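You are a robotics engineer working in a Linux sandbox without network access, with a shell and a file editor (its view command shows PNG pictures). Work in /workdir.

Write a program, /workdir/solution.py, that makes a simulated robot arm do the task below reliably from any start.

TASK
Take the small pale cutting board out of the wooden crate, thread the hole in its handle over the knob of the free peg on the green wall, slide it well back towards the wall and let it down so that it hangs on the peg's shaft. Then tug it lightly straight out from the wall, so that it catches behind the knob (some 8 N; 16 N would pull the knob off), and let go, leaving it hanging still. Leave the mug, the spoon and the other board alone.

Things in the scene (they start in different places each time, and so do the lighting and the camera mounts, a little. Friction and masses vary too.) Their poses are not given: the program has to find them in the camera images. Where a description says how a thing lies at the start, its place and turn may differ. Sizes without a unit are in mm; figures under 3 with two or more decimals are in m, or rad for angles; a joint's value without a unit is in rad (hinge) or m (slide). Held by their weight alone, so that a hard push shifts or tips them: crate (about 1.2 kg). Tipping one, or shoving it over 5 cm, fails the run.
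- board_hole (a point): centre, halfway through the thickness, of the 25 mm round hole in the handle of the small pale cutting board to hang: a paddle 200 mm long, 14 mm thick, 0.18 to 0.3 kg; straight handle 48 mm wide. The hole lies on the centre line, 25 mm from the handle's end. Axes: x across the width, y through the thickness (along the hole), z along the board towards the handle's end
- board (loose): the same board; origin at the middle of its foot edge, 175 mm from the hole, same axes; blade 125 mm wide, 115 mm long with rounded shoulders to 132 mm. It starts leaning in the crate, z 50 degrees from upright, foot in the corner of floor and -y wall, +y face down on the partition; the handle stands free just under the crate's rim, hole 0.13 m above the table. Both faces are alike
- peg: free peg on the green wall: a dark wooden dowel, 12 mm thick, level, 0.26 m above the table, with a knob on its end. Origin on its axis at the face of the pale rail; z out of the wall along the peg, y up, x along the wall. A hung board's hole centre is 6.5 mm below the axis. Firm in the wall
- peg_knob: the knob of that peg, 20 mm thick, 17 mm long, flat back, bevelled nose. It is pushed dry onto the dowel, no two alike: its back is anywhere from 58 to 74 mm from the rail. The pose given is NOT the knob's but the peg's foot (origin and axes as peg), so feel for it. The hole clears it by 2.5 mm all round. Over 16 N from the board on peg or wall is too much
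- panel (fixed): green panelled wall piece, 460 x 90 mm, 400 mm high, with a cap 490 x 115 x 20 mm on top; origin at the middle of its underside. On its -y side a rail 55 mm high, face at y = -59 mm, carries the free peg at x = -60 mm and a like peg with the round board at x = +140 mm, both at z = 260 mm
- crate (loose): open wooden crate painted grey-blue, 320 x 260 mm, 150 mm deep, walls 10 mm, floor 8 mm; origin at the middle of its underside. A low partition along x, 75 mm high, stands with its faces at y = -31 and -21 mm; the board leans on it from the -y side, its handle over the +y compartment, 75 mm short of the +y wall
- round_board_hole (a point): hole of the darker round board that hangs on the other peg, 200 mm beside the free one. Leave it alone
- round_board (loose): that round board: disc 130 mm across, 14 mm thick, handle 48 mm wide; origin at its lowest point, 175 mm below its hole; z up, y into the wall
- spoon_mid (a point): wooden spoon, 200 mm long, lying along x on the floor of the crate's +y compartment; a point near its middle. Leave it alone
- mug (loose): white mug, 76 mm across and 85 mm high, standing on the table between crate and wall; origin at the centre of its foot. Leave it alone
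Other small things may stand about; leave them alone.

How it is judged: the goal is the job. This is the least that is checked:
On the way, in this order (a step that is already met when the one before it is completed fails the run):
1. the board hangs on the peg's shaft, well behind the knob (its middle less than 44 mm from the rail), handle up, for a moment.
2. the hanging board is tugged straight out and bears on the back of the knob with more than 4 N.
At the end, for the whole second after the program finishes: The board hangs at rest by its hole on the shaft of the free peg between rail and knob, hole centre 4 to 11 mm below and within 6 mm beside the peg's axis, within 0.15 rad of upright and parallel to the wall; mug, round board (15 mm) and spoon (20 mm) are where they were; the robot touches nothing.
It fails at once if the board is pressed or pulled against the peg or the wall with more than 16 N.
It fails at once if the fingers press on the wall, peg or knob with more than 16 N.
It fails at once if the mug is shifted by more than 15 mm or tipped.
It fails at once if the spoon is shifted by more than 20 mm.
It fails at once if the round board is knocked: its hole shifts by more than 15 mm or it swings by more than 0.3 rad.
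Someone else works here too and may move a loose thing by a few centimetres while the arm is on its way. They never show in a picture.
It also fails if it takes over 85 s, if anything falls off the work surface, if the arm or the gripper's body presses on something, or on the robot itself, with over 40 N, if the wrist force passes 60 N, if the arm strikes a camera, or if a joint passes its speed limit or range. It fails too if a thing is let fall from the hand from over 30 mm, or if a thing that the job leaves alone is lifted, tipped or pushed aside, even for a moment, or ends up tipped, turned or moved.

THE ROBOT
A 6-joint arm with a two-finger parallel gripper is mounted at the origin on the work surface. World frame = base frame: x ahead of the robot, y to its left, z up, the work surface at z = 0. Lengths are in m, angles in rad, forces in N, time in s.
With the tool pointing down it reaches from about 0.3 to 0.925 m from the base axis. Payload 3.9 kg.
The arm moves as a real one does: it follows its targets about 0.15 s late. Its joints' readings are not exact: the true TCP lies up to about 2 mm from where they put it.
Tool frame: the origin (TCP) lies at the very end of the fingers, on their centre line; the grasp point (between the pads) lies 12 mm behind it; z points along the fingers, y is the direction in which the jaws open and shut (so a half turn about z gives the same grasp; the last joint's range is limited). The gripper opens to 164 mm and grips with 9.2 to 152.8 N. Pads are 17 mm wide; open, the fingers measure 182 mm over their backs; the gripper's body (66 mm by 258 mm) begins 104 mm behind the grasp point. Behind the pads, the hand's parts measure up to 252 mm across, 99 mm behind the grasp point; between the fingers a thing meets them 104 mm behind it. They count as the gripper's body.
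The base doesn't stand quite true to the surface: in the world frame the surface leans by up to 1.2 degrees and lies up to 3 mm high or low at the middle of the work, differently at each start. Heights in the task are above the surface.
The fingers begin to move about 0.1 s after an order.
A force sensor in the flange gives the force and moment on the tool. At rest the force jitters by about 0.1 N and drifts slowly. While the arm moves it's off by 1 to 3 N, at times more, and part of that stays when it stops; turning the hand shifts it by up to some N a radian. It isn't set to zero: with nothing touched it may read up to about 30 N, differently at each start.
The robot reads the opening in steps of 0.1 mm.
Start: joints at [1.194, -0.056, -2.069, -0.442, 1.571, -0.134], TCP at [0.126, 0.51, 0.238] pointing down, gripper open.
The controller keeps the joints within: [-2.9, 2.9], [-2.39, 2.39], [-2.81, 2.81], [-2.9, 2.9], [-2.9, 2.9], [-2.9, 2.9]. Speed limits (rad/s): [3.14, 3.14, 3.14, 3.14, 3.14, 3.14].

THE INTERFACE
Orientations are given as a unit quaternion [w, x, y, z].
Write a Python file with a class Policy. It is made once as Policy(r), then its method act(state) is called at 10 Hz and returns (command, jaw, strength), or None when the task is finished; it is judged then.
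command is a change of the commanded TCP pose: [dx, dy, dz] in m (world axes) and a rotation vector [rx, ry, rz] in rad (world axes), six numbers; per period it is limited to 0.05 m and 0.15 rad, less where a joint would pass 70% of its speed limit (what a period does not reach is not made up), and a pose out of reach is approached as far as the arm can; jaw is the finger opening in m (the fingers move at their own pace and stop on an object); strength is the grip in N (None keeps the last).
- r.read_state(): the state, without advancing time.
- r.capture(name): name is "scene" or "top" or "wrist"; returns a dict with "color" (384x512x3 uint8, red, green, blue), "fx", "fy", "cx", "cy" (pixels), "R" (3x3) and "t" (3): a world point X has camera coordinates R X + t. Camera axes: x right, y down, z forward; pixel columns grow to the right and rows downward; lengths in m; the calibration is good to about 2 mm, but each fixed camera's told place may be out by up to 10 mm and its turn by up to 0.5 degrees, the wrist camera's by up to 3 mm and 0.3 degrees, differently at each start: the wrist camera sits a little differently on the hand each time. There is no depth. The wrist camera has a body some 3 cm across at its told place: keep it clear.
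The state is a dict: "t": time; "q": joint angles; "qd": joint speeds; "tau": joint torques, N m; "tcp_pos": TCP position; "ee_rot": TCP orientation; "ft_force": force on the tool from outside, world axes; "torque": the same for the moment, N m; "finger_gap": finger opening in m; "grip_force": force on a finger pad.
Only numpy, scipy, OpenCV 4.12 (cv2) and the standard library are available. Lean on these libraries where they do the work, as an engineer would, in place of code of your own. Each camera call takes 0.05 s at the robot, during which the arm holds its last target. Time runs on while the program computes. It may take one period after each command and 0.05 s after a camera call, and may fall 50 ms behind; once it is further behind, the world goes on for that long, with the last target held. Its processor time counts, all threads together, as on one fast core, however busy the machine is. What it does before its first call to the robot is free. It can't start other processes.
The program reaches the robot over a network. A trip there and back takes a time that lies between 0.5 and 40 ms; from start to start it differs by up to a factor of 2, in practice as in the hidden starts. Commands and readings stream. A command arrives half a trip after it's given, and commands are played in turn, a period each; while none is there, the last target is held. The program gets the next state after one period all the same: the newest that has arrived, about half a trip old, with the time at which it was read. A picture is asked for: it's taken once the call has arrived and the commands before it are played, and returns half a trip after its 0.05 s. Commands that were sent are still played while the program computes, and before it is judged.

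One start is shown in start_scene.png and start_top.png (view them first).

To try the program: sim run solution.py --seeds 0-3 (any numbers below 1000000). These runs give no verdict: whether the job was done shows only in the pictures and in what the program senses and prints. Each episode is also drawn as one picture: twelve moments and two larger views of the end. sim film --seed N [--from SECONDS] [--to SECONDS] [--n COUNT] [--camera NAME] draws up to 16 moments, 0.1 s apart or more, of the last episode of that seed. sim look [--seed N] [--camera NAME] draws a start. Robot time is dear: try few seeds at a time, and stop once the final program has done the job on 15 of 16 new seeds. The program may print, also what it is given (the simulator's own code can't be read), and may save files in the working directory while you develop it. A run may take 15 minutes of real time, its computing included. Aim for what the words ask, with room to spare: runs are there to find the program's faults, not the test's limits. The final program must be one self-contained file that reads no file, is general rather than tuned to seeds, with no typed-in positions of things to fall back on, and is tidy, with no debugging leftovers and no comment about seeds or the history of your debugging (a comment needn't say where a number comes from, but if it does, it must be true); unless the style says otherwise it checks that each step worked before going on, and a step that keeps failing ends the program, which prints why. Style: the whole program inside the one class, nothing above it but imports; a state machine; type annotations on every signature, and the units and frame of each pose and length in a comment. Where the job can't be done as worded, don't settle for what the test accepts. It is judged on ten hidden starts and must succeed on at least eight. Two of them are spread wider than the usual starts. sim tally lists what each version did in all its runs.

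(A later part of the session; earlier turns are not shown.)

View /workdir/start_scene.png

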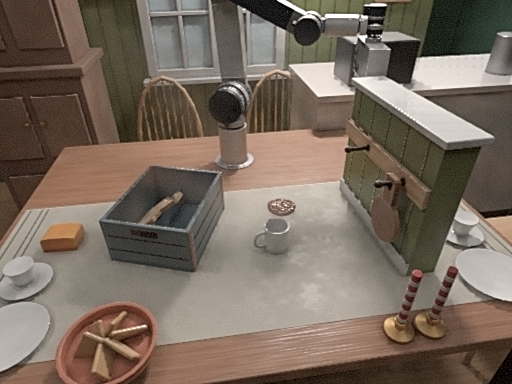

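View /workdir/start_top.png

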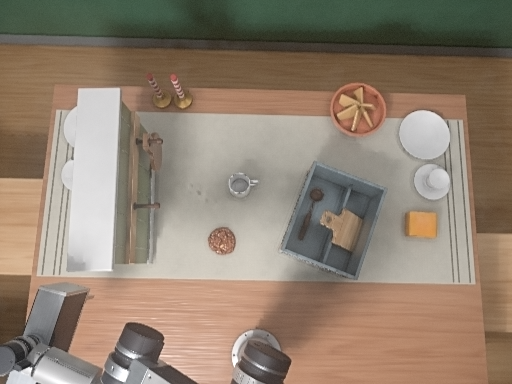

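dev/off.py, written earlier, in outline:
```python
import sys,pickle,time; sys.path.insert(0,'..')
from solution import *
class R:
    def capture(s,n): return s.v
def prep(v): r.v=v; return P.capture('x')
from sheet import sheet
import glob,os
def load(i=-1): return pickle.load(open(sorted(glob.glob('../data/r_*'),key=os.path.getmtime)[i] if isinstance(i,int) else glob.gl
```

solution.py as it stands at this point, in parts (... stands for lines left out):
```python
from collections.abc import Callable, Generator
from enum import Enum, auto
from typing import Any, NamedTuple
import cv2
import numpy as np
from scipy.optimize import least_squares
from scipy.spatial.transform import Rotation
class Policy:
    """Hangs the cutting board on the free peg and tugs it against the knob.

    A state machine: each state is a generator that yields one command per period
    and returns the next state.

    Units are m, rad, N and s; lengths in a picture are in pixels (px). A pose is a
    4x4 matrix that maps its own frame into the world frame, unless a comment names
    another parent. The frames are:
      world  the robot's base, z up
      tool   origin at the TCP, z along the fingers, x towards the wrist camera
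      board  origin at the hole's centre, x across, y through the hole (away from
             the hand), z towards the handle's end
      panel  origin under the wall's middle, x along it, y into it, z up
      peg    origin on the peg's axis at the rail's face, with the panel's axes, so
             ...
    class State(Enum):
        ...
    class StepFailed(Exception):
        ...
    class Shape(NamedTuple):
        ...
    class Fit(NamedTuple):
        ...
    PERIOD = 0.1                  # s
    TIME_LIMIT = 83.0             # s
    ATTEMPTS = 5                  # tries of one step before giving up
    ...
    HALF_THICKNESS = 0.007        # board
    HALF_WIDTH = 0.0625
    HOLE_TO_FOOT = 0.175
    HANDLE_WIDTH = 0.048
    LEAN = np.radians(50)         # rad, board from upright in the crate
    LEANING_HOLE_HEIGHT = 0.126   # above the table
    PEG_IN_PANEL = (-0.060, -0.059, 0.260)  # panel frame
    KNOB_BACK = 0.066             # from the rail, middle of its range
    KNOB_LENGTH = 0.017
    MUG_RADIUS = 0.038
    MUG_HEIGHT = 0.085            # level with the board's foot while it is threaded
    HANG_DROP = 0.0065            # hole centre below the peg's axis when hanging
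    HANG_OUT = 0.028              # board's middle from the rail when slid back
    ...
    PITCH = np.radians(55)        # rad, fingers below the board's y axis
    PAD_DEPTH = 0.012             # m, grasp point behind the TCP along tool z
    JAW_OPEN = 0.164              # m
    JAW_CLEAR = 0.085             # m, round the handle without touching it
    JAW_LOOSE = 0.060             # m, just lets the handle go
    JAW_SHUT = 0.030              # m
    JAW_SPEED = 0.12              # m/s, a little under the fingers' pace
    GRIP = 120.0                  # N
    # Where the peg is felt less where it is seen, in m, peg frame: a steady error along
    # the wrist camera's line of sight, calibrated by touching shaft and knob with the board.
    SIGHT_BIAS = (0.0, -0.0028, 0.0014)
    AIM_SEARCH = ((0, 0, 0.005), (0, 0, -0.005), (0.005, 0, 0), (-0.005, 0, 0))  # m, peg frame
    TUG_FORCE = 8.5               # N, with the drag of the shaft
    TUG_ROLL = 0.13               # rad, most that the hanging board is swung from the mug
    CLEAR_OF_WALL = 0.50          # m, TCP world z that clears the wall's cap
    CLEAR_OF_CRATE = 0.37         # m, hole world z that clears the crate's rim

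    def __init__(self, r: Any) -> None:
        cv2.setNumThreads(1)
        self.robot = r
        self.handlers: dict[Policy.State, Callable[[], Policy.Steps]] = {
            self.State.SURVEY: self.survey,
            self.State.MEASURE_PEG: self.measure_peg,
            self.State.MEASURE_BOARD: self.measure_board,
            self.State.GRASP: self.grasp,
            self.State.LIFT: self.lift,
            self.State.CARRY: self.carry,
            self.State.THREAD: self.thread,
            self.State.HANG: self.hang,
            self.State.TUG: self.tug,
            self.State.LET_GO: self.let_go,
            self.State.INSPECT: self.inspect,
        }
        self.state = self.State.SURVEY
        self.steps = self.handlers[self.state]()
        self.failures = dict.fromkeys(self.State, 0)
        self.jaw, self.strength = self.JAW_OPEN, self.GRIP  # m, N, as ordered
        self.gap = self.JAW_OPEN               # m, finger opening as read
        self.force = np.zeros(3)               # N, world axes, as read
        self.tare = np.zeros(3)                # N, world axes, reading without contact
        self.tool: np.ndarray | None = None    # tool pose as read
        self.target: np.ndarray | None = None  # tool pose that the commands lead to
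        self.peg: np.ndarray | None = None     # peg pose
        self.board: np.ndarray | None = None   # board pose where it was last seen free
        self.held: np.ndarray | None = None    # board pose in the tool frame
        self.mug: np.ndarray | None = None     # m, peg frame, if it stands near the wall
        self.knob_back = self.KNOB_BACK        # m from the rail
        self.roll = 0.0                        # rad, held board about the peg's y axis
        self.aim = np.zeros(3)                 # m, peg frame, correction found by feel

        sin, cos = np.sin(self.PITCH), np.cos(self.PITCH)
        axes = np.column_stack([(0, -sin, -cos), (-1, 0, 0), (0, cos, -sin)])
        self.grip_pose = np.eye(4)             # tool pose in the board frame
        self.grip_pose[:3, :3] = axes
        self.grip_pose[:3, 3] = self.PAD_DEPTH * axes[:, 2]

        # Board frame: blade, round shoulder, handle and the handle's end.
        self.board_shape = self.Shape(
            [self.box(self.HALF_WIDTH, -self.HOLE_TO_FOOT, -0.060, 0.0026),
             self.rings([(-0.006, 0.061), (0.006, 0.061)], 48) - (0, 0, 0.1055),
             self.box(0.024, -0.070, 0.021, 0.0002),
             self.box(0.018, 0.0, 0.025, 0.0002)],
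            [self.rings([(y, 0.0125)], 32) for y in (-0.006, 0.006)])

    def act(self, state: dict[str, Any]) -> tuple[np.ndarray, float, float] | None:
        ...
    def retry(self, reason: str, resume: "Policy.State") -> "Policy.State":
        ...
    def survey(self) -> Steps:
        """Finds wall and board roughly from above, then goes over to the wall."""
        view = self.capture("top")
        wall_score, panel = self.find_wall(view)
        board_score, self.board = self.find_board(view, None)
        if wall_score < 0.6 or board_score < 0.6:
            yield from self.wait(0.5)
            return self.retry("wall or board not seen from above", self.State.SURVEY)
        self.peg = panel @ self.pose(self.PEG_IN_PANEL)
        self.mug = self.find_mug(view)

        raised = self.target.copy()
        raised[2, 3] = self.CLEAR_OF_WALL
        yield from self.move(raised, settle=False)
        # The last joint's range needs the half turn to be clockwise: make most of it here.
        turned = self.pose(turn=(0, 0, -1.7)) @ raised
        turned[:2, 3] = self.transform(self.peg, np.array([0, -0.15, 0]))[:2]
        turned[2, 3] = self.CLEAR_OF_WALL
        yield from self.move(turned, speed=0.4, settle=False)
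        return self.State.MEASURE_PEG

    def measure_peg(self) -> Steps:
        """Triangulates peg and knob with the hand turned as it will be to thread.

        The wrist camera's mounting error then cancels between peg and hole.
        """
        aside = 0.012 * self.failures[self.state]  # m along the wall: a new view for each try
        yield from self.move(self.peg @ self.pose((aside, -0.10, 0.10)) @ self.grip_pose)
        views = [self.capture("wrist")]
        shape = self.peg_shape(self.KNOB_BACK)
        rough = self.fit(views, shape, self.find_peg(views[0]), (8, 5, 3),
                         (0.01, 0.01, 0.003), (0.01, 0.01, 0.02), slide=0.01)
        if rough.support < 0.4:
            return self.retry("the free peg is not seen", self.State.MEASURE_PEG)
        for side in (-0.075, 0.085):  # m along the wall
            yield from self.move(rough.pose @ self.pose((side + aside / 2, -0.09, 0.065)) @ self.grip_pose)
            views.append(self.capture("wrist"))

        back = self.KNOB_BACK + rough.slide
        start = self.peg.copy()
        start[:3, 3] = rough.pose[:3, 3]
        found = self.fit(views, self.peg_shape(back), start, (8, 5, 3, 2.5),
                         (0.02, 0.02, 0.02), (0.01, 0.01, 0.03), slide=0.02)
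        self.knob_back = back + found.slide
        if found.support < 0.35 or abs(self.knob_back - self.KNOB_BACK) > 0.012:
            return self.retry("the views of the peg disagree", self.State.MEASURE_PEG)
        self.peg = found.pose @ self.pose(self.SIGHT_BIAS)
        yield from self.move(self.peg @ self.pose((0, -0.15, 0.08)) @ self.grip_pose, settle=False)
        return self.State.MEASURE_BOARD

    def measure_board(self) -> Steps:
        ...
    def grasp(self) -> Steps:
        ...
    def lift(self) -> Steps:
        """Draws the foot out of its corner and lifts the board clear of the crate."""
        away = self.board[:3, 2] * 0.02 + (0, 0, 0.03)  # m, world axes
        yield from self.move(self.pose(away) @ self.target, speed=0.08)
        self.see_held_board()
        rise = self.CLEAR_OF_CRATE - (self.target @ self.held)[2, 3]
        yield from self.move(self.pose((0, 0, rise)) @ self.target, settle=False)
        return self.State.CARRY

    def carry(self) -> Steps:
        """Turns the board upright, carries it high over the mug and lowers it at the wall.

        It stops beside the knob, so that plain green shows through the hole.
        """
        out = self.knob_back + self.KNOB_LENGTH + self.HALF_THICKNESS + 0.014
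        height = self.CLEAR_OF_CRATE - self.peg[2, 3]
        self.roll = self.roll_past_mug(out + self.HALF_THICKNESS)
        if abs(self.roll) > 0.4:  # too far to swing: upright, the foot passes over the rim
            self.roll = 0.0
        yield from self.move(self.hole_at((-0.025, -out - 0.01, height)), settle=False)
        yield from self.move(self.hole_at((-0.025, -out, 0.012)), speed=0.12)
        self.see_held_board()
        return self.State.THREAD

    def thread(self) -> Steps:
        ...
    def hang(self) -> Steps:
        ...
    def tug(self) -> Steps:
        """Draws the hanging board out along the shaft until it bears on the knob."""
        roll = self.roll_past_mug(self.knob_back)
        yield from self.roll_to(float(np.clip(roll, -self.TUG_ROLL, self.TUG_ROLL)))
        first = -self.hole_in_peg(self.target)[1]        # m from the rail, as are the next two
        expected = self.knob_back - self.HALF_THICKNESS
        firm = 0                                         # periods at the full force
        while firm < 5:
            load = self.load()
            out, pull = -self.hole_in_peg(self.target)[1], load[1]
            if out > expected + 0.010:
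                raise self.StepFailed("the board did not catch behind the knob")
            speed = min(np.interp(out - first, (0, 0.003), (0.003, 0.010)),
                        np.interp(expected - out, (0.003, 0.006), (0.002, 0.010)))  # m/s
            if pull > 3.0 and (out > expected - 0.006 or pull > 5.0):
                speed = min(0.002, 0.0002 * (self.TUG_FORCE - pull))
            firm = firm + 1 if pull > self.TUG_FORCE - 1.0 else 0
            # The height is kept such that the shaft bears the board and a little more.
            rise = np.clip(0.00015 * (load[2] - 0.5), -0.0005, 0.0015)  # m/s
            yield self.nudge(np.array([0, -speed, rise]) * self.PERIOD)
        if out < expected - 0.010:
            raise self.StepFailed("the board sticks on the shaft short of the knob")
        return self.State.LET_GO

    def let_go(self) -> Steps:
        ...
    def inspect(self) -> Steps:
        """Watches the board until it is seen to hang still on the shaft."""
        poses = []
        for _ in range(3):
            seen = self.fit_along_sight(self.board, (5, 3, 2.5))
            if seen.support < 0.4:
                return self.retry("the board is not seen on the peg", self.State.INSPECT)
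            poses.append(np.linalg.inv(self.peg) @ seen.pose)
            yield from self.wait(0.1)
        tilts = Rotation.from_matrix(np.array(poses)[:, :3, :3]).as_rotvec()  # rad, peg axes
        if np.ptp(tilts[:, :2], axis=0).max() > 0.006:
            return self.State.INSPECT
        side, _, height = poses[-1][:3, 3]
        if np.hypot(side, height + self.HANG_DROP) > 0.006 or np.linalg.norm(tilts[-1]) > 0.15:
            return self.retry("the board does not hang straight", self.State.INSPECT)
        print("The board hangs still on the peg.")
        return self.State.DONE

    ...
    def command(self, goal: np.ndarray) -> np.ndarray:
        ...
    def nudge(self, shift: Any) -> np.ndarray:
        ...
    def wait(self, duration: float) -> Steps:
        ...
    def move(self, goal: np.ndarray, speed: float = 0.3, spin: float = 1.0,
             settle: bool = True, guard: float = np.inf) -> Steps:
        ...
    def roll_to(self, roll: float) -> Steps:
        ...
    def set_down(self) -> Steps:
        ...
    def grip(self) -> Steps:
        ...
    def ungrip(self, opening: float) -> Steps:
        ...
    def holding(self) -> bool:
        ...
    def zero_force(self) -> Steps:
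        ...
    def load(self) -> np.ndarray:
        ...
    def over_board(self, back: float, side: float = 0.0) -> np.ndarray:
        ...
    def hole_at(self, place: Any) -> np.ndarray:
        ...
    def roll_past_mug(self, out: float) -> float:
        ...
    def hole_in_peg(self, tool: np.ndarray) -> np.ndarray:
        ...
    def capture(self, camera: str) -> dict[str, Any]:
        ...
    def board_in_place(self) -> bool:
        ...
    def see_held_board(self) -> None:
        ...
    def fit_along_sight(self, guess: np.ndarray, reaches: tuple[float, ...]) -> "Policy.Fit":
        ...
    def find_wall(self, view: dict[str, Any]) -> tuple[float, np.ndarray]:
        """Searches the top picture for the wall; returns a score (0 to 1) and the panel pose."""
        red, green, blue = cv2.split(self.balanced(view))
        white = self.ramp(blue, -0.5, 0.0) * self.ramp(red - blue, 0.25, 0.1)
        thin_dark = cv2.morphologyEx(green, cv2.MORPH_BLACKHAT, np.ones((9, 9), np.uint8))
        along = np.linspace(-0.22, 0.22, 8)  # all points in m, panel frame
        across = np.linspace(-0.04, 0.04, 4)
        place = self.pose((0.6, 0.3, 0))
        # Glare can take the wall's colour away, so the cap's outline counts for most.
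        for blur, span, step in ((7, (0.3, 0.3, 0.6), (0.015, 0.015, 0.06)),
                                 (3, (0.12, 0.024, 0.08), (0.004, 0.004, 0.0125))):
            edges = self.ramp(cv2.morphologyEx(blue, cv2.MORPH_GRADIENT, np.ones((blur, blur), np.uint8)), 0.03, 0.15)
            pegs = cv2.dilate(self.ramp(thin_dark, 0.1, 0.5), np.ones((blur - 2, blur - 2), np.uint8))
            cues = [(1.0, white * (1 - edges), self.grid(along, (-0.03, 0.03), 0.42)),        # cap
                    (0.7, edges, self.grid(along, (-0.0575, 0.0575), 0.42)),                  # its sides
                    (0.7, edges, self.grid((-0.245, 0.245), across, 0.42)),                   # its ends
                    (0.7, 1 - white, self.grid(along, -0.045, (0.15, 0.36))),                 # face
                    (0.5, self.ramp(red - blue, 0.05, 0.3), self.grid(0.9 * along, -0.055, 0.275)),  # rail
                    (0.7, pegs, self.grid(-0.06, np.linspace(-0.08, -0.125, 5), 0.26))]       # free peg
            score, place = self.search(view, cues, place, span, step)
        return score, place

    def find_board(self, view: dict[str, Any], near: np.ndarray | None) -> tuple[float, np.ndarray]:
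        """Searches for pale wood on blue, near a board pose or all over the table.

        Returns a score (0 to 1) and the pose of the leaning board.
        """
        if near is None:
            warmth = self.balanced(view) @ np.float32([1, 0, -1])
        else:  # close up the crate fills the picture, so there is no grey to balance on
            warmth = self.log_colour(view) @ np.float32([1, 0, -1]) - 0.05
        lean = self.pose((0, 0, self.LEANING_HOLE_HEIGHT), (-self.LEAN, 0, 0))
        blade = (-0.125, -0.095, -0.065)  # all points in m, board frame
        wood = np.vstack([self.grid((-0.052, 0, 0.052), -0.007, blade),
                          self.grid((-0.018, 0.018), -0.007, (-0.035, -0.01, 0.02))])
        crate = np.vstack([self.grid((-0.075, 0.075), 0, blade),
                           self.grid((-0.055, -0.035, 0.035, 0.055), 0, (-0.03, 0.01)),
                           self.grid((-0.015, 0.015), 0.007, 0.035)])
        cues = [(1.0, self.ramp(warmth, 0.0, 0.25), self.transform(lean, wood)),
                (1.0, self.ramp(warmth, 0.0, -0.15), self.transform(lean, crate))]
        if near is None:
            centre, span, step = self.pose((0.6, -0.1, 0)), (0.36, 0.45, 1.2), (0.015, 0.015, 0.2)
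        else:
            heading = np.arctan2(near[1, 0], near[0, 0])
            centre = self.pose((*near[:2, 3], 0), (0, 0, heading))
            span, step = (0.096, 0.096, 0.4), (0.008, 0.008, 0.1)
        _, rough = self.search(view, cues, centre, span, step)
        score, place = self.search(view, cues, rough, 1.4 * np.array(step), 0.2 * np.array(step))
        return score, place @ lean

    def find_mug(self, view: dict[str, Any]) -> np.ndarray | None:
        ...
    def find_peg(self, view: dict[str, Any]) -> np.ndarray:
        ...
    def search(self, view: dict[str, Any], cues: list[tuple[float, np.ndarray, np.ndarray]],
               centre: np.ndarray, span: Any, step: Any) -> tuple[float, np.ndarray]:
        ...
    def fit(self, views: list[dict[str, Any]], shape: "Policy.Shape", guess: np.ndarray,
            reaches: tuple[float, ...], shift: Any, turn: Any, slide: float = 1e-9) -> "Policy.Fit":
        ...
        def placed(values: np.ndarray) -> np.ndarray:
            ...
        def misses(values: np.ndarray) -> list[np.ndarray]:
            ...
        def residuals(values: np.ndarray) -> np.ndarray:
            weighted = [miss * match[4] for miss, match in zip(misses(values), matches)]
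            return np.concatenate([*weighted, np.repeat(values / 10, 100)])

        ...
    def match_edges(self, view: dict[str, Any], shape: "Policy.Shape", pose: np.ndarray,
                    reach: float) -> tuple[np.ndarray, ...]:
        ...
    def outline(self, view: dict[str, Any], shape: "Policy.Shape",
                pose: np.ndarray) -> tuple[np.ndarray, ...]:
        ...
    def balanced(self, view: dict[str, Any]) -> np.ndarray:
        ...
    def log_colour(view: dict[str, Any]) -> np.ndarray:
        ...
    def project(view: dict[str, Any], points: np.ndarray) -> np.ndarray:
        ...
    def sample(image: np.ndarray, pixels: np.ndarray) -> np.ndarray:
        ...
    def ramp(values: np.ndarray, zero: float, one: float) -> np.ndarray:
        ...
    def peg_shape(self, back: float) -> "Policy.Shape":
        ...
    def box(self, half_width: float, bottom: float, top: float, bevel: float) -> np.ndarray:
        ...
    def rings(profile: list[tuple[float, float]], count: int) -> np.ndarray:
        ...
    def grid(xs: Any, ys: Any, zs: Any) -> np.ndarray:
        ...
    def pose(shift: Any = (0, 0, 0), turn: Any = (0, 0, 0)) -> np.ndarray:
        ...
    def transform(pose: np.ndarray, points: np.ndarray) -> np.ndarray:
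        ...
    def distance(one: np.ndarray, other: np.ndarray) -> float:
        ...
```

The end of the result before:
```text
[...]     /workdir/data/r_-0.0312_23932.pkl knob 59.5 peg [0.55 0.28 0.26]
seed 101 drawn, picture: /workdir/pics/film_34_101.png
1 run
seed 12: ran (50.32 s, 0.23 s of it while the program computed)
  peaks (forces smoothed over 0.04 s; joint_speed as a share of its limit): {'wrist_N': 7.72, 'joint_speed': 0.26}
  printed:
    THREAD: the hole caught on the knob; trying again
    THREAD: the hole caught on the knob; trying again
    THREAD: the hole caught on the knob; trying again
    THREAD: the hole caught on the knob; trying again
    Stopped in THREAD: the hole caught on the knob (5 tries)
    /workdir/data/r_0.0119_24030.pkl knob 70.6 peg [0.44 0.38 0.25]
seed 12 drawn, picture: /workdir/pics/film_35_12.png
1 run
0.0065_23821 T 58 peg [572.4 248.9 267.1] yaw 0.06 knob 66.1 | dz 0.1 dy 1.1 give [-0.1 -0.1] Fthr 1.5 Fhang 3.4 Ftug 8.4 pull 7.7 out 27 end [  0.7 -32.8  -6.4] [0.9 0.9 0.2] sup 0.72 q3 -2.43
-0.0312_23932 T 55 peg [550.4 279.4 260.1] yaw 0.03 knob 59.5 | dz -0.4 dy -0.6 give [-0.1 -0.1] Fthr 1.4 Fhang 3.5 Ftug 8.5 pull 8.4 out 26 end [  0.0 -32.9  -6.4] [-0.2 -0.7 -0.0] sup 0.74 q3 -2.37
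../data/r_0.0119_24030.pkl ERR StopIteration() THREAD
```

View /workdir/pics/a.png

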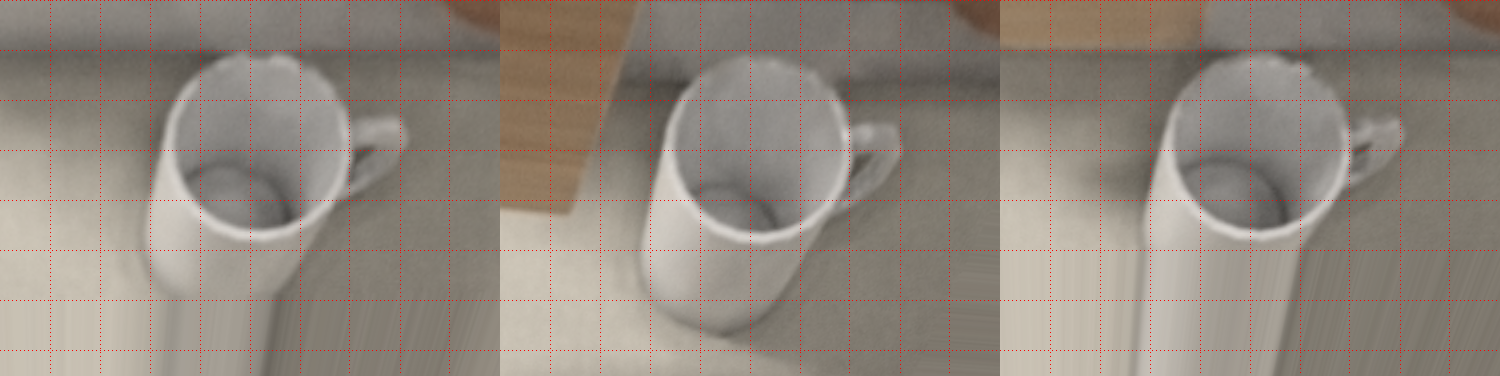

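```bash
cd /workdir/dev; python3 - <<'E'
from off import *
np.set_printoptions(precision=1,suppress=True)
for n in ('24030','22411'):
  print(n)
  for l in load(n)['L']:
    if l['state']=='THREAD' and l['hole'][1]>-load.__defaults__[0]*-0.095 and np.linalg.norm(l['load'])>(2.5 if n=='24030' else 1.6) and l['holet'][1]>-.096 and np.abs(l['hole'][0])<.008: print(round(l['t'],1),l['hole']*1e3,l['holet']*1e3,l['load'])
E
```

```text
24030
30.6 [  0.2 -93.5  -0.3] [ -0.  -92.   -0.1] [-0.4 -4.5  0. ]
30.7 [  0.4 -93.3  -0.4] [ -0.  -93.5  -0.1] [-0.2 -6.4  0.9]
30.8 [  0.6 -93.3  -0.4] [ -0.  -93.8  -0.1] [-0.1 -7.2  1.1]
30.9 [  0.6 -93.3  -0.4] [ -0.  -94.7  -0.1] [-0.1 -4.2  0.7]
35.0 [  0.1 -92.9   4.9] [ -0.1 -91.6   4.9] [ 0.4 -2.5  1.5]
35.1 [  0.2 -92.7   4.8] [ -0.1 -91.2   4.9] [ 0.5 -4.5  1.5]
35.2 [  0.4 -92.5   4.7] [ -0.1 -92.7   4.9] [ 0.7 -7.1  1.8]
35.3 [  0.5 -92.4   4.6] [ -0.1 -93.    4.9] [ 0.7 -7.6  2. ]
35.4 [  0.5 -92.5   4.6] [ -0.1 -93.7   4.9] [ 0.8 -4.8  1.9]
35.5 [  0.3 -92.7   4.7] [ -0.1 -94.8   4.9] [ 2.  -3.1  0.8]
39.3 [  0.1 -94.6  -5.3] [  0.  -93.2  -5. ] [-0.7 -3.9  0.7]
39.4 [  0.2 -94.5  -5.4] [  0.  -94.7  -5. ] [-1.3 -6.7  1. ]
39.5 [  0.4 -94.4  -5.5] [  0.  -95.1  -5. ] [ 0.6 -6.4  0.1]
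39.6 [  0.4 -94.5  -5.5] [  0. -96.  -5.] [ 0.4 -3.6  0.2]
43.7 [  5.1 -92.6  -0.2] [  4.9 -93.1  -0.1] [-0.5 -5.1  1.6]
43.8 [  5.3 -92.5  -0.3] [  4.9 -93.5  -0.1] [-0.9 -6.9  2.4]
43.9 [  5.3 -92.6  -0.3] [  4.9 -94.4  -0.1] [ 1.1 -3.9  1.5]
47.7 [ -4.9 -94.7  -0.3] [ -5.  -93.2   0. ] [-1.1 -3.9  0.9]
47.8 [ -4.8 -94.5  -0.4] [ -5.  -94.7   0. ] [-1.2 -6.6  1.5]
47.9 [ -4.6 -94.4  -0.6] [ -5. -95.   0.] [-1.1 -6.9  1.3]
48.0 [ -4.6 -94.5  -0.6] [ -5.  -95.9   0. ] [-0.5 -4.1  1.1]
22411
31.9 [ -5.8 -89.5   5.7] [  2.3 -86.9   3.2] [-0.7 -5.  -1.1]
32.0 [ -2.2 -88.3   4.6] [  3.  -86.7   3. ] [-0.2 -4.1 -1.6]
32.1 [  0.5 -87.5   3.6] [  3.  -86.7   3. ] [ 0.  -5.5 -1.2]
32.2 [  2.1 -86.9   3.1] [  3.  -86.7   3. ] [-0.3 -4.9 -1.2]
32.3 [  2.7 -86.7   2.9] [  3.  -86.7   3. ] [-0.5 -5.4 -1.3]
32.4 [  2.9 -86.7   2.9] [  3.  -86.7   3. ] [-0.6 -5.3 -1.3]
32.5 [  2.9 -86.7   2.9] [  3.  -86.7   3. ] [-0.5 -5.2 -1.6]
32.6 [  2.9 -86.7   2.9] [  2.9 -86.7   2.9] [-0.6 -5.2 -1.2]
32.7 [  3.  -86.7   2.9] [  2.9 -86.7   2.9] [-0.5 -5.2 -1.4]
32.8 [  3.  -86.7   2.9] [  2.9 -86.7   2.9] [-0.4 -5.1 -1.3]
36.7 [  2.8 -72.3   2.6] [  2.9 -71.1   2.9] [-0.5 -1.3 -1.8]
36.8 [  2.8 -72.    2.6] [  2.9 -70.7   2.8] [-0.7 -2.  -3. ]
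36.9 [  2.7 -71.6   2.5] [  2.8 -70.3   2.6] [-1.5 -2.2 -3.3]
37.0 [  2.7 -71.1   2.4] [  2.8 -69.9   2.4] [-1.2 -0.9 -4.2]
37.1 [  2.6 -70.6   2.4] [  2.7 -69.5   2.2] [-1.7 -0.6 -4. ]
37.2 [  2.7 -70.2   2.3] [  2.6 -69.1   1.9] [-1.6 -0.5 -3.7]
37.3 [  2.7 -69.7   2.2] [  2.5 -68.6   1.8] [-1.3 -0.5 -3.3]
37.4 [  2.7 -69.3   2.2] [  2.5 -68.1   1.7] [-0.8 -0.  -2.6]
37.5 [  2.7 -68.8   2.1] [  2.5 -67.5   1.6] [-0.8 -0.3 -2.6]
37.6 [  2.7 -68.3   2. ] [  2.5 -66.9   1.6] [-0.3 -0.1 -1.7]
37.7 [  2.7 -67.8   2. ] [  2.5 -66.3   1.6] [-0.4 -0.2 -1.6]
```

```bash
cd /workdir; python3 - <<'E'
s=open('solution.py').read()
def rep(a,b):
    global s
    assert s.count(a)==1,a
    s=s.replace(a,b)
a=s.index("    # Where the peg is felt less"); b=s.index("    def __init__")
s=s[:a]+'''
    TUG_FORCE = 8.5               # N, including the drag on the shaft
    TUG_ROLL = 0.13               # rad, most that the hanging board is swung from the mug
    CLEAR_OF_WALL = 0.50          # m, TCP world z that clears the wall's cap
    CLEAR_OF_CRATE = 0.37         # m, hole world z at which the foot clears the crate's rim

    # From where the peg is seen to where it is felt, in m, peg frame: a steady error along
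    # the wrist camera's line of sight, calibrated by touching shaft and knob with the board.
    SIGHT_BIAS = (0.0, -0.0028, 0.0014)
    # Where else to aim the hole if it meets the knob head on, in m, peg frame.
    AIM_SEARCH = ((0, 0, 0.005), (0, 0, -0.005), (0.005, 0, 0), (-0.005, 0, 0))

'''+s[b:]
rep("            return np.concatenate([*weighted, np.repeat(values / 10, 100)])","            # The pull towards the guess is split small, so the robust loss does not cap it.\n            return np.concatenate([*weighted, np.repeat(values / 10, 100)])")
rep("        place = self.pose((0.6, 0.3, 0))\n","        place = self.pose((0.6, 0.3, 0))     # middle of the searched part of the table\n")
rep("        if near is None:\n            centre, span","        if near is None:  # the whole work area\n            centre, span")
rep("wall_score < 0.6 or board_score < 0.6","min(wall_score, board_score) < 0.55")
rep("        side, _, height = poses[-1][:3, 3]\n","        side, depth, height = poses[-1][:3, 3]  # m, peg frame\n")
rep('print("The board hangs still on the peg.")','print(f"The board hangs still, {-depth * 1000:.0f} mm from the rail, "\n              f"its hole {-height * 1000:.1f} mm below and {abs(side) * 1000:.1f} mm beside the peg\'s axis.")')
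rep("        return self.State.LET_GO\n",'        print(f"The board caught behind the knob, tugged with {pull:.1f} N.")\n        return self.State.LET_GO\n')
rep("        out = self.knob_back + self.KNOB_LENGTH + self.HALF_THICKNESS + 0.014\n        height = self.CLEAR_OF_CRATE - self.peg[2, 3]\n","        out = self.knob_back + self.KNOB_LENGTH + self.HALF_THICKNESS + 0.014  # m from the rail\n        height = self.CLEAR_OF_CRATE - self.peg[2, 3]                          # m above the peg\n")
rep("        rise = self.CLEAR_OF_CRATE - (self.target @ self.held)[2, 3]\n","        rise = self.CLEAR_OF_CRATE - (self.target @ self.held)[2, 3]  # m, world z\n")
rep("        back = self.KNOB_BACK + rough.slide\n","        back = self.KNOB_BACK + rough.slide  # m from the rail\n")
rep("        raised = self.target.copy()\n","        raised = self.target.copy()  # this and `turned` are tool poses\n")
rep('''    names another parent. The frames are:''' if False else '''    another parent. The frames are:''','''    another parent; in `a @ self.pose(shift)` the shift is in m in the frame of `a`, and
    in `self.pose(shift) @ a` it is in m along the world's axes. The frames are:''')
open('solution.py','w').write(s)
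E
awk 'length>115{print FILENAME": "FNR": "length}' solution.py; sed -n 1,470p solution.py
```

```text
solution.py: 542: 118
from collections.abc import Callable, Generator
from enum import Enum, auto
from typing import Any, NamedTuple

import cv2
import numpy as np
from scipy.optimize import least_squares
from scipy.spatial.transform import Rotation


class Policy:
    """Hangs the cutting board on the free peg and tugs it against the knob.

    A state machine: each state is a generator that yields one command per period
    and returns the next state.

    Units are m, rad, N and s; lengths in a picture are in pixels (px). A pose is a
    4x4 matrix that maps its own frame into the world frame, unless a comment names
    another parent; in `a @ self.pose(shift)` the shift is in m in the frame of `a`, and
    in `self.pose(shift) @ a` it is in m along the world's axes. The frames are:
      world  the robot's base, z up
      tool   origin at the TCP, z along the fingers, x towards the wrist camera
      board  origin at the hole's centre, x across, y through the hole (away from
             the hand), z towards the handle's end
      panel  origin under the wall's middle, x along it, y into it, z up
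      peg    origin on the peg's axis at the rail's face, with the panel's axes, so
             the peg runs along -y and a hanging board has these axes too
    """

    class State(Enum):
        SURVEY = auto()
        MEASURE_PEG = auto()
        MEASURE_BOARD = auto()
        GRASP = auto()
        LIFT = auto()
        CARRY = auto()
        THREAD = auto()
        HANG = auto()
        TUG = auto()
        LET_GO = auto()
        INSPECT = auto()
        DONE = auto()

    class StepFailed(Exception):
        """A step cannot be made to work; the message says why."""

    class Shape(NamedTuple):
        """A thing as convex parts, each an (n, 3) array of corners in m, own frame."""
        solids: list[np.ndarray]
        bore: list[np.ndarray]  # the two rims of a hole, if there is one

    class Fit(NamedTuple):
        """A shape matched to pictures."""
        pose: np.ndarray  # the thing in the world frame
        slide: float      # m, shift of the first solid (the knob) along its own -y
        support: float    # share of the outline on a visible edge, in the worst picture

    Steps = Generator[np.ndarray, None, Any]

    PERIOD = 0.1                  # s
    TIME_LIMIT = 83.0             # s
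    ATTEMPTS = 5                  # tries of one step before giving up

    # The things, in m unless noted.
    HALF_THICKNESS = 0.007        # board
    HALF_WIDTH = 0.0625
    HOLE_TO_FOOT = 0.175
    HANDLE_WIDTH = 0.048
    LEAN = np.radians(50)         # rad, board from upright in the crate
    LEANING_HOLE_HEIGHT = 0.126   # above the table
    PEG_IN_PANEL = (-0.060, -0.059, 0.260)  # panel frame
    KNOB_BACK = 0.066             # from the rail, middle of its range
    KNOB_LENGTH = 0.017
    MUG_RADIUS = 0.038
    MUG_HEIGHT = 0.085            # level with the board's foot while it is threaded
    HANG_DROP = 0.0065            # hole centre below the peg's axis when hanging
    HANG_OUT = 0.028              # board's middle from the rail when slid back

    # The hand holds the handle by its edges, level with the hole. The steep pitch
    # keeps the elbow within its range when the wall is near the base.
    PITCH = np.radians(55)        # rad, fingers below the board's y axis
    PAD_DEPTH = 0.012             # m, grasp point behind the TCP along tool z
    JAW_OPEN = 0.164              # m
    JAW_CLEAR = 0.085             # m, round the handle without touching it
    JAW_LOOSE = 0.060             # m, just lets the handle go
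    JAW_SHUT = 0.030              # m
    JAW_SPEED = 0.12              # m/s, a little under the fingers' pace
    GRIP = 120.0                  # N

    TUG_FORCE = 8.5               # N, including the drag on the shaft
    TUG_ROLL = 0.13               # rad, most that the hanging board is swung from the mug
    CLEAR_OF_WALL = 0.50          # m, TCP world z that clears the wall's cap
    CLEAR_OF_CRATE = 0.37         # m, hole world z at which the foot clears the crate's rim

    # From where the peg is seen to where it is felt, in m, peg frame: a steady error along
    # the wrist camera's line of sight, calibrated by touching shaft and knob with the board.
    SIGHT_BIAS = (0.0, -0.0028, 0.0014)
    # Where else to aim the hole if it meets the knob head on, in m, peg frame.
    AIM_SEARCH = ((0, 0, 0.005), (0, 0, -0.005), (0.005, 0, 0), (-0.005, 0, 0))

    def __init__(self, r: Any) -> None:
        cv2.setNumThreads(1)
        self.robot = r
        self.handlers: dict[Policy.State, Callable[[], Policy.Steps]] = {
            self.State.SURVEY: self.survey,
            self.State.MEASURE_PEG: self.measure_peg,
            self.State.MEASURE_BOARD: self.measure_board,
            self.State.GRASP: self.grasp,
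            self.State.LIFT: self.lift,
            self.State.CARRY: self.carry,
            self.State.THREAD: self.thread,
            self.State.HANG: self.hang,
            self.State.TUG: self.tug,
            self.State.LET_GO: self.let_go,
            self.State.INSPECT: self.inspect,
        }
        self.state = self.State.SURVEY
        self.steps = self.handlers[self.state]()
        self.failures = dict.fromkeys(self.State, 0)
        self.jaw, self.strength = self.JAW_OPEN, self.GRIP  # m, N, as ordered
        self.gap = self.JAW_OPEN               # m, finger opening as read
        self.force = np.zeros(3)               # N, world axes, as read
        self.tare = np.zeros(3)                # N, world axes, reading without contact
        self.tool: np.ndarray | None = None    # tool pose as read
        self.target: np.ndarray | None = None  # tool pose that the commands lead to
        self.peg: np.ndarray | None = None     # peg pose
        self.board: np.ndarray | None = None   # board pose where it was last seen free
        self.held: np.ndarray | None = None    # board pose in the tool frame
        self.mug: np.ndarray | None = None     # m, peg frame, if it stands near the wall
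        self.knob_back = self.KNOB_BACK        # m from the rail
        self.roll = 0.0                        # rad, held board about the peg's y axis
        self.aim = np.zeros(3)                 # m, peg frame, correction found by feel

        sin, cos = np.sin(self.PITCH), np.cos(self.PITCH)
        axes = np.column_stack([(0, -sin, -cos), (-1, 0, 0), (0, cos, -sin)])
        self.grip_pose = np.eye(4)             # tool pose in the board frame
        self.grip_pose[:3, :3] = axes
        self.grip_pose[:3, 3] = self.PAD_DEPTH * axes[:, 2]

        # Board frame: blade, round shoulder, handle and the handle's end.
        self.board_shape = self.Shape(
            [self.box(self.HALF_WIDTH, -self.HOLE_TO_FOOT, -0.060, 0.0026),
             self.rings([(-0.006, 0.061), (0.006, 0.061)], 48) - (0, 0, 0.1055),
             self.box(0.024, -0.070, 0.021, 0.0002),
             self.box(0.018, 0.0, 0.025, 0.0002)],
            [self.rings([(y, 0.0125)], 32) for y in (-0.006, 0.006)])

    def act(self, state: dict[str, Any]) -> tuple[np.ndarray, float, float] | None:
        """Runs the current state for one period; None ends the program."""
        self.tool = self.pose(state["tcp_pos"])
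        self.tool[:3, :3] = Rotation.from_quat(state["ee_rot"], scalar_first=True).as_matrix()
        self.force, self.gap = np.array(state["ft_force"]), state["finger_gap"]
        if self.target is None:
            self.target = self.tool
        try:
            if state["t"] > self.TIME_LIMIT:
                raise self.StepFailed("out of time")
            while self.state is not self.State.DONE:
                try:
                    return next(self.steps), self.jaw, self.strength
                except StopIteration as end:
                    self.state = end.value
                    if self.state is not self.State.DONE:
                        self.steps = self.handlers[self.state]()
        except self.StepFailed as failure:
            print(f"Stopped in {self.state.name}: {failure}")
        return None

    def retry(self, reason: str, resume: "Policy.State") -> "Policy.State":
        """Counts a failure of the current state; gives up if it keeps failing."""
        self.failures[self.state] += 1
        if self.failures[self.state] >= self.ATTEMPTS:
            raise self.StepFailed(f"{reason} ({self.ATTEMPTS} tries)")
        print(f"{self.state.name}: {reason}; trying again")
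        return resume

    # ------------------------------------------------------------------ states

    def survey(self) -> Steps:
        """Finds wall and board roughly from above, then goes over to the wall."""
        view = self.capture("top")
        wall_score, panel = self.find_wall(view)
        board_score, self.board = self.find_board(view, None)
        if min(wall_score, board_score) < 0.55:
            yield from self.wait(0.5)
            return self.retry("wall or board not seen from above", self.State.SURVEY)
        self.peg = panel @ self.pose(self.PEG_IN_PANEL)
        self.mug = self.find_mug(view)

        raised = self.target.copy()  # this and `turned` are tool poses
        raised[2, 3] = self.CLEAR_OF_WALL
        yield from self.move(raised, settle=False)
        # The last joint's range needs the half turn to be clockwise: make most of it here.
        turned = self.pose(turn=(0, 0, -1.7)) @ raised
        turned[:2, 3] = self.transform(self.peg, np.array([0, -0.15, 0]))[:2]
        turned[2, 3] = self.CLEAR_OF_WALL
        yield from self.move(turned, speed=0.4, settle=False)
        return self.State.MEASURE_PEG

    def measure_peg(self) -> Steps:
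        """Triangulates peg and knob with the hand turned as it will be to thread.

        The wrist camera's mounting error then cancels between peg and hole.
        """
        aside = 0.012 * self.failures[self.state]  # m along the wall: a new view for each try
        yield from self.move(self.peg @ self.pose((aside, -0.10, 0.10)) @ self.grip_pose)
        views = [self.capture("wrist")]
        shape = self.peg_shape(self.KNOB_BACK)
        rough = self.fit(views, shape, self.find_peg(views[0]), (8, 5, 3),
                         (0.01, 0.01, 0.003), (0.01, 0.01, 0.02), slide=0.01)
        if rough.support < 0.4:
            return self.retry("the free peg is not seen", self.State.MEASURE_PEG)
        for side in (-0.075, 0.085):  # m along the wall
            yield from self.move(rough.pose @ self.pose((side + aside / 2, -0.09, 0.065)) @ self.grip_pose)
            views.append(self.capture("wrist"))

        back = self.KNOB_BACK + rough.slide  # m from the rail
        start = self.peg.copy()
        start[:3, 3] = rough.pose[:3, 3]
        found = self.fit(views, self.peg_shape(back), start, (8, 5, 3, 2.5),
                         (0.02, 0.02, 0.02), (0.01, 0.01, 0.03), slide=0.02)
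        self.knob_back = back + found.slide
        if found.support < 0.35 or abs(self.knob_back - self.KNOB_BACK) > 0.012:
            return self.retry("the views of the peg disagree", self.State.MEASURE_PEG)
        self.peg = found.pose @ self.pose(self.SIGHT_BIAS)
        yield from self.move(self.peg @ self.pose((0, -0.15, 0.08)) @ self.grip_pose, settle=False)
        return self.State.MEASURE_BOARD

    def measure_board(self) -> Steps:
        """Triangulates the leaning board with the hand turned as it will be to grasp."""
        yield from self.move(self.over_board(0.16))
        self.jaw = self.JAW_OPEN
        view = self.capture("wrist")
        score, guess = self.find_board(view, self.board)
        rough = self.fit([view], self.board_shape, guess, (8, 5, 3), (0.005,) * 3, (0.02, 0.05, 0.05))
        if score < 0.6 or rough.support < 0.4:
            self.board = guess if score >= 0.4 else self.board
            return self.retry("the board is not seen in the crate", self.State.MEASURE_BOARD)
        self.board = rough.pose

        views = []
        for side in (-0.065, 0.065):  # m across the board
            yield from self.move(self.over_board(0.085, side))
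            views.append(self.capture("wrist"))
        found = self.fit(views, self.board_shape, self.board, (5, 3, 2.5), (0.02,) * 3, (0.03, 0.05, 0.05))
        if found.support < 0.45 or self.distance(found.pose, self.board) > 0.012:
            return self.retry("the views of the board disagree", self.State.MEASURE_BOARD)
        self.board = found.pose
        return self.State.GRASP

    def grasp(self) -> Steps:
        """Comes down round the handle, checking that it is still there, and grips it."""
        self.jaw = self.JAW_CLEAR
        yield from self.move(self.over_board(0.045))
        if not self.board_in_place():
            return self.retry("the board has been moved", self.State.MEASURE_BOARD)
        yield from self.zero_force()
        if not (yield from self.move(self.over_board(0), speed=0.05, guard=6.0)):
            problem = "the fingers met something"
        elif not self.board_in_place():
            problem = "the board has been moved"
        else:
            self.held = np.linalg.inv(self.tool) @ self.board
            if (yield from self.grip()):
                return self.State.LIFT
            problem = "the handle is not between the fingers"
            yield from self.ungrip(self.JAW_CLEAR)
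        yield from self.move(self.target @ self.pose((0, 0, -0.06)), speed=0.1, settle=False)
        return self.retry(problem, self.State.MEASURE_BOARD)

    def lift(self) -> Steps:
        """Draws the foot out of its corner and lifts the board clear of the crate."""
        away = self.board[:3, 2] * 0.02 + (0, 0, 0.03)  # m, world axes
        yield from self.move(self.pose(away) @ self.target, speed=0.08)
        self.see_held_board()
        rise = self.CLEAR_OF_CRATE - (self.target @ self.held)[2, 3]  # m, world z
        yield from self.move(self.pose((0, 0, rise)) @ self.target, settle=False)
        return self.State.CARRY

    def carry(self) -> Steps:
        """Turns the board upright, carries it high over the mug and lowers it at the wall.

        It stops beside the knob, so that plain green shows through the hole.
        """
        out = self.knob_back + self.KNOB_LENGTH + self.HALF_THICKNESS + 0.014  # m from the rail
        height = self.CLEAR_OF_CRATE - self.peg[2, 3]                          # m above the peg
        self.roll = self.roll_past_mug(out + self.HALF_THICKNESS)
        if abs(self.roll) > 0.4:  # too far to swing: upright, the foot passes over the rim
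            self.roll = 0.0
        yield from self.move(self.hole_at((-0.025, -out - 0.01, height)), settle=False)
        yield from self.move(self.hole_at((-0.025, -out, 0.012)), speed=0.12)
        self.see_held_board()
        return self.State.THREAD

    def thread(self) -> Steps:
        """Passes the hole over the knob and slides the board back along the shaft."""
        nose = self.knob_back + self.KNOB_LENGTH + self.HALF_THICKNESS  # m from the rail
        start = self.hole_at(self.aim + (0, -nose - 0.005, 0))
        yield from self.move(start, speed=0.05)
        yield from self.zero_force()
        while (hole := self.hole_in_peg(self.target))[1] < -self.HANG_OUT:
            load = self.load()
            push = load * (1, 0, 1)  # N, across the peg
            size = np.linalg.norm(push)
            if load[1] < -5.0 or np.linalg.norm(load) > 8.0:
                yield self.nudge((0, -0.0015, 0))
                clear = self.hole_at((hole[0], -nose - 0.005, hole[2]))
                yield from self.move(clear, speed=0.015)
                if size > 2.5:
                    self.aim = hole * (1, 0, 1) + 0.002 * push / size
                else:  # a hit on the flat nose tells no direction
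                    self.aim = np.array(self.AIM_SEARCH[self.failures[self.state] % len(self.AIM_SEARCH)])
                return self.retry("the hole caught on the knob", self.State.THREAD)
            entered = nose + hole[1]  # m of the knob that have passed the board's far face
            speed = np.interp(entered, (0.012, 0.016, 0.030, 0.036), (0.004, 0.008, 0.008, 0.02))  # m/s
            # Give way to the knob's bevel, which pushes the hole towards the axis.
            give = 0.001 * push * (1 - 1.8 / size) if size > 1.8 else np.zeros(3)  # m/s
            yield self.nudge((give + (0, speed, 0)) * self.PERIOD)
        yield from self.wait(0.3)
        return self.State.HANG

    def hang(self) -> Steps:
        """Lets the board down on the shaft, lets it hang by itself, and takes it again."""
        yield from self.roll_to(0.0)
        yield from self.zero_force()
        yield from self.move(self.pose(-0.0035 * self.peg[:3, 2]) @ self.target, speed=0.007, settle=False)
        yield from self.set_down()
        yield from self.ungrip(self.JAW_LOOSE)
        yield from self.wait(0.8)
        yield from self.zero_force()
        if not (yield from self.grip()):
            raise self.StepFailed("the board did not stay on the peg")
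        return self.State.TUG

    def tug(self) -> Steps:
        """Draws the hanging board out along the shaft until it bears on the knob."""
        roll = self.roll_past_mug(self.knob_back)
        yield from self.roll_to(float(np.clip(roll, -self.TUG_ROLL, self.TUG_ROLL)))
        first = -self.hole_in_peg(self.target)[1]        # m from the rail, as are the next two
        expected = self.knob_back - self.HALF_THICKNESS
        firm = 0                                         # periods at the full force
        while firm < 5:
            load = self.load()
            out, pull = -self.hole_in_peg(self.target)[1], load[1]
            if out > expected + 0.010:
                raise self.StepFailed("the board did not catch behind the knob")
            speed = min(np.interp(out - first, (0, 0.003), (0.003, 0.010)),
                        np.interp(expected - out, (0.003, 0.006), (0.002, 0.010)))  # m/s
            if pull > 3.0 and (out > expected - 0.006 or pull > 5.0):
                speed = min(0.002, 0.0002 * (self.TUG_FORCE - pull))
            firm = firm + 1 if pull > self.TUG_FORCE - 1.0 else 0
            # The height is kept such that the shaft bears the board and a little more.
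            rise = np.clip(0.00015 * (load[2] - 0.5), -0.0005, 0.0015)  # m/s
            yield self.nudge(np.array([0, -speed, rise]) * self.PERIOD)
        if out < expected - 0.010:
            raise self.StepFailed("the board sticks on the shaft short of the knob")
        print(f"The board caught behind the knob, tugged with {pull:.1f} N.")
        return self.State.LET_GO

    def let_go(self) -> Steps:
        """Slides the board back off the knob, opens the fingers and backs away."""
        # Just clear of the shaft, because the arm jerks a little when it reverses.
        back = -self.hole_in_peg(self.target)[1] - self.HANG_OUT - 0.006  # m
        for shift in ((0, 0.001, 0.0015), (0, back, 0)):  # m, peg axes
            goal = self.pose(self.peg[:3, :3] @ shift) @ self.target
            yield from self.move(goal, speed=0.03, settle=False)
        yield from self.roll_to(0.0)
        yield from self.wait(0.3)
        yield from self.zero_force()
        yield from self.set_down()
        self.board = self.tool @ self.held
        yield from self.ungrip(self.JAW_CLEAR)
        yield from self.move(self.target @ self.pose((0, 0, -0.06)), speed=0.1)
        return self.State.INSPECT

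    def inspect(self) -> Steps:
        """Watches the board until it is seen to hang still on the shaft."""
        poses = []
        for _ in range(3):
            seen = self.fit_along_sight(self.board, (5, 3, 2.5))
            if seen.support < 0.4:
                return self.retry("the board is not seen on the peg", self.State.INSPECT)
            poses.append(np.linalg.inv(self.peg) @ seen.pose)
            yield from self.wait(0.1)
        tilts = Rotation.from_matrix(np.array(poses)[:, :3, :3]).as_rotvec()  # rad, peg axes
        if np.ptp(tilts[:, :2], axis=0).max() > 0.006:
            return self.State.INSPECT
        side, depth, height = poses[-1][:3, 3]  # m, peg frame
        if np.hypot(side, height + self.HANG_DROP) > 0.006 or np.linalg.norm(tilts[-1]) > 0.15:
            return self.retry("the board does not hang straight", self.State.INSPECT)
        print(f"The board hangs still, {-depth * 1000:.0f} mm from the rail, "
              f"its hole {-height * 1000:.1f} mm below and {abs(side) * 1000:.1f} mm beside the peg's axis.")
        return self.State.DONE

    # ------------------------------------------------------------ hand and arm

    def command(self, goal: np.ndarray) -> np.ndarray:
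        """The command that takes the target to a nearby tool pose."""
        turn = Rotation.from_matrix(goal[:3, :3] @ self.target[:3, :3].T).as_rotvec()
        shift = goal[:3, 3] - self.target[:3, 3]
        self.target = goal
        return np.concatenate([shift, turn])

    def nudge(self, shift: Any) -> np.ndarray:
        """The command for a small shift in m, peg axes."""
        return self.command(self.pose(self.peg[:3, :3] @ shift) @ self.target)

    def wait(self, duration: float) -> Steps:
        """Holds still for a duration in s."""
        for _ in range(round(duration / self.PERIOD)):
            yield np.zeros(6)

    def move(self, goal: np.ndarray, speed: float = 0.3, spin: float = 1.0,
             settle: bool = True, guard: float = np.inf) -> Steps:
        """Moves straight to a tool pose, at no more than `speed` m/s and `spin` rad/s.

        Returns False if it stopped because the contact force passed `guard` N.
        Once settled, the target is set to the pose as read, so the next move
        makes up for the arm's steady offset.
        """
        start = self.target
        turn = Rotation.from_matrix(goal[:3, :3] @ start[:3, :3].T).as_rotvec()
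        duration = np.pi / 2 * max(self.distance(goal, start) / speed, np.linalg.norm(turn) / spin)
        count = max(3, int(np.ceil(duration / self.PERIOD)))
        for share in (1 - np.cos(np.linspace(0, np.pi, count + 1)[1:])) / 2:
            if np.linalg.norm(self.force - self.tare) > guard:
                return False
            between = self.pose(turn=share * turn) @ start
            between[:3, 3] = (1 - share) * start[:3, 3] + share * goal[:3, 3]
            yield self.command(between)
        if settle:
            yield from self.wait(0.5)
            if self.distance(self.tool, goal) > 0.02:
                raise self.StepFailed("the arm cannot reach its goal")
            self.target = self.tool
        return True

    def roll_to(self, roll: float) -> Steps:
        """Turns the held board about its hole to a roll in rad."""
        if roll != self.roll:
            turned = self.target @ self.held @ self.pose(turn=(0, roll - self.roll, 0))
            self.roll = roll
            yield from self.move(turned @ np.linalg.inv(self.held), spin=0.25)

    def set_down(self) -> Steps:
        """Lowers the held board slowly until the shaft is felt to take its weight."""
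        lowest = self.hole_in_peg(self.target)[2] - 0.008  # m, peg frame
        while self.load()[2] < 1.8:
            if self.hole_in_peg(self.target)[2] < lowest:
                raise self.StepFailed("no shaft is felt in the hole")
            yield self.nudge((0, 0, -0.0015 * self.PERIOD))

    def grip(self) -> Steps:
        """Shuts the fingers; returns whether they have the handle."""
        self.jaw = self.JAW_SHUT
        yield from self.wait(0.5 + (self.gap - self.HANDLE_WIDTH) / self.JAW_SPEED)
        return self.holding()

    def ungrip(self, opening: float) -> Steps:
        """Opens the fingers from the handle to an opening in m."""
        self.jaw = opening
        yield from self.wait(0.3 + (opening - self.gap) / self.JAW_SPEED)
        if self.gap < self.HANDLE_WIDTH + 0.005:
            raise self.StepFailed("the fingers do not open")

    def holding(self) -> bool:
        """Whether the fingers stand the handle's width apart."""
        return abs(self.gap - self.HANDLE_WIDTH) < 0.005

    def zero_force(self) -> Steps:
```

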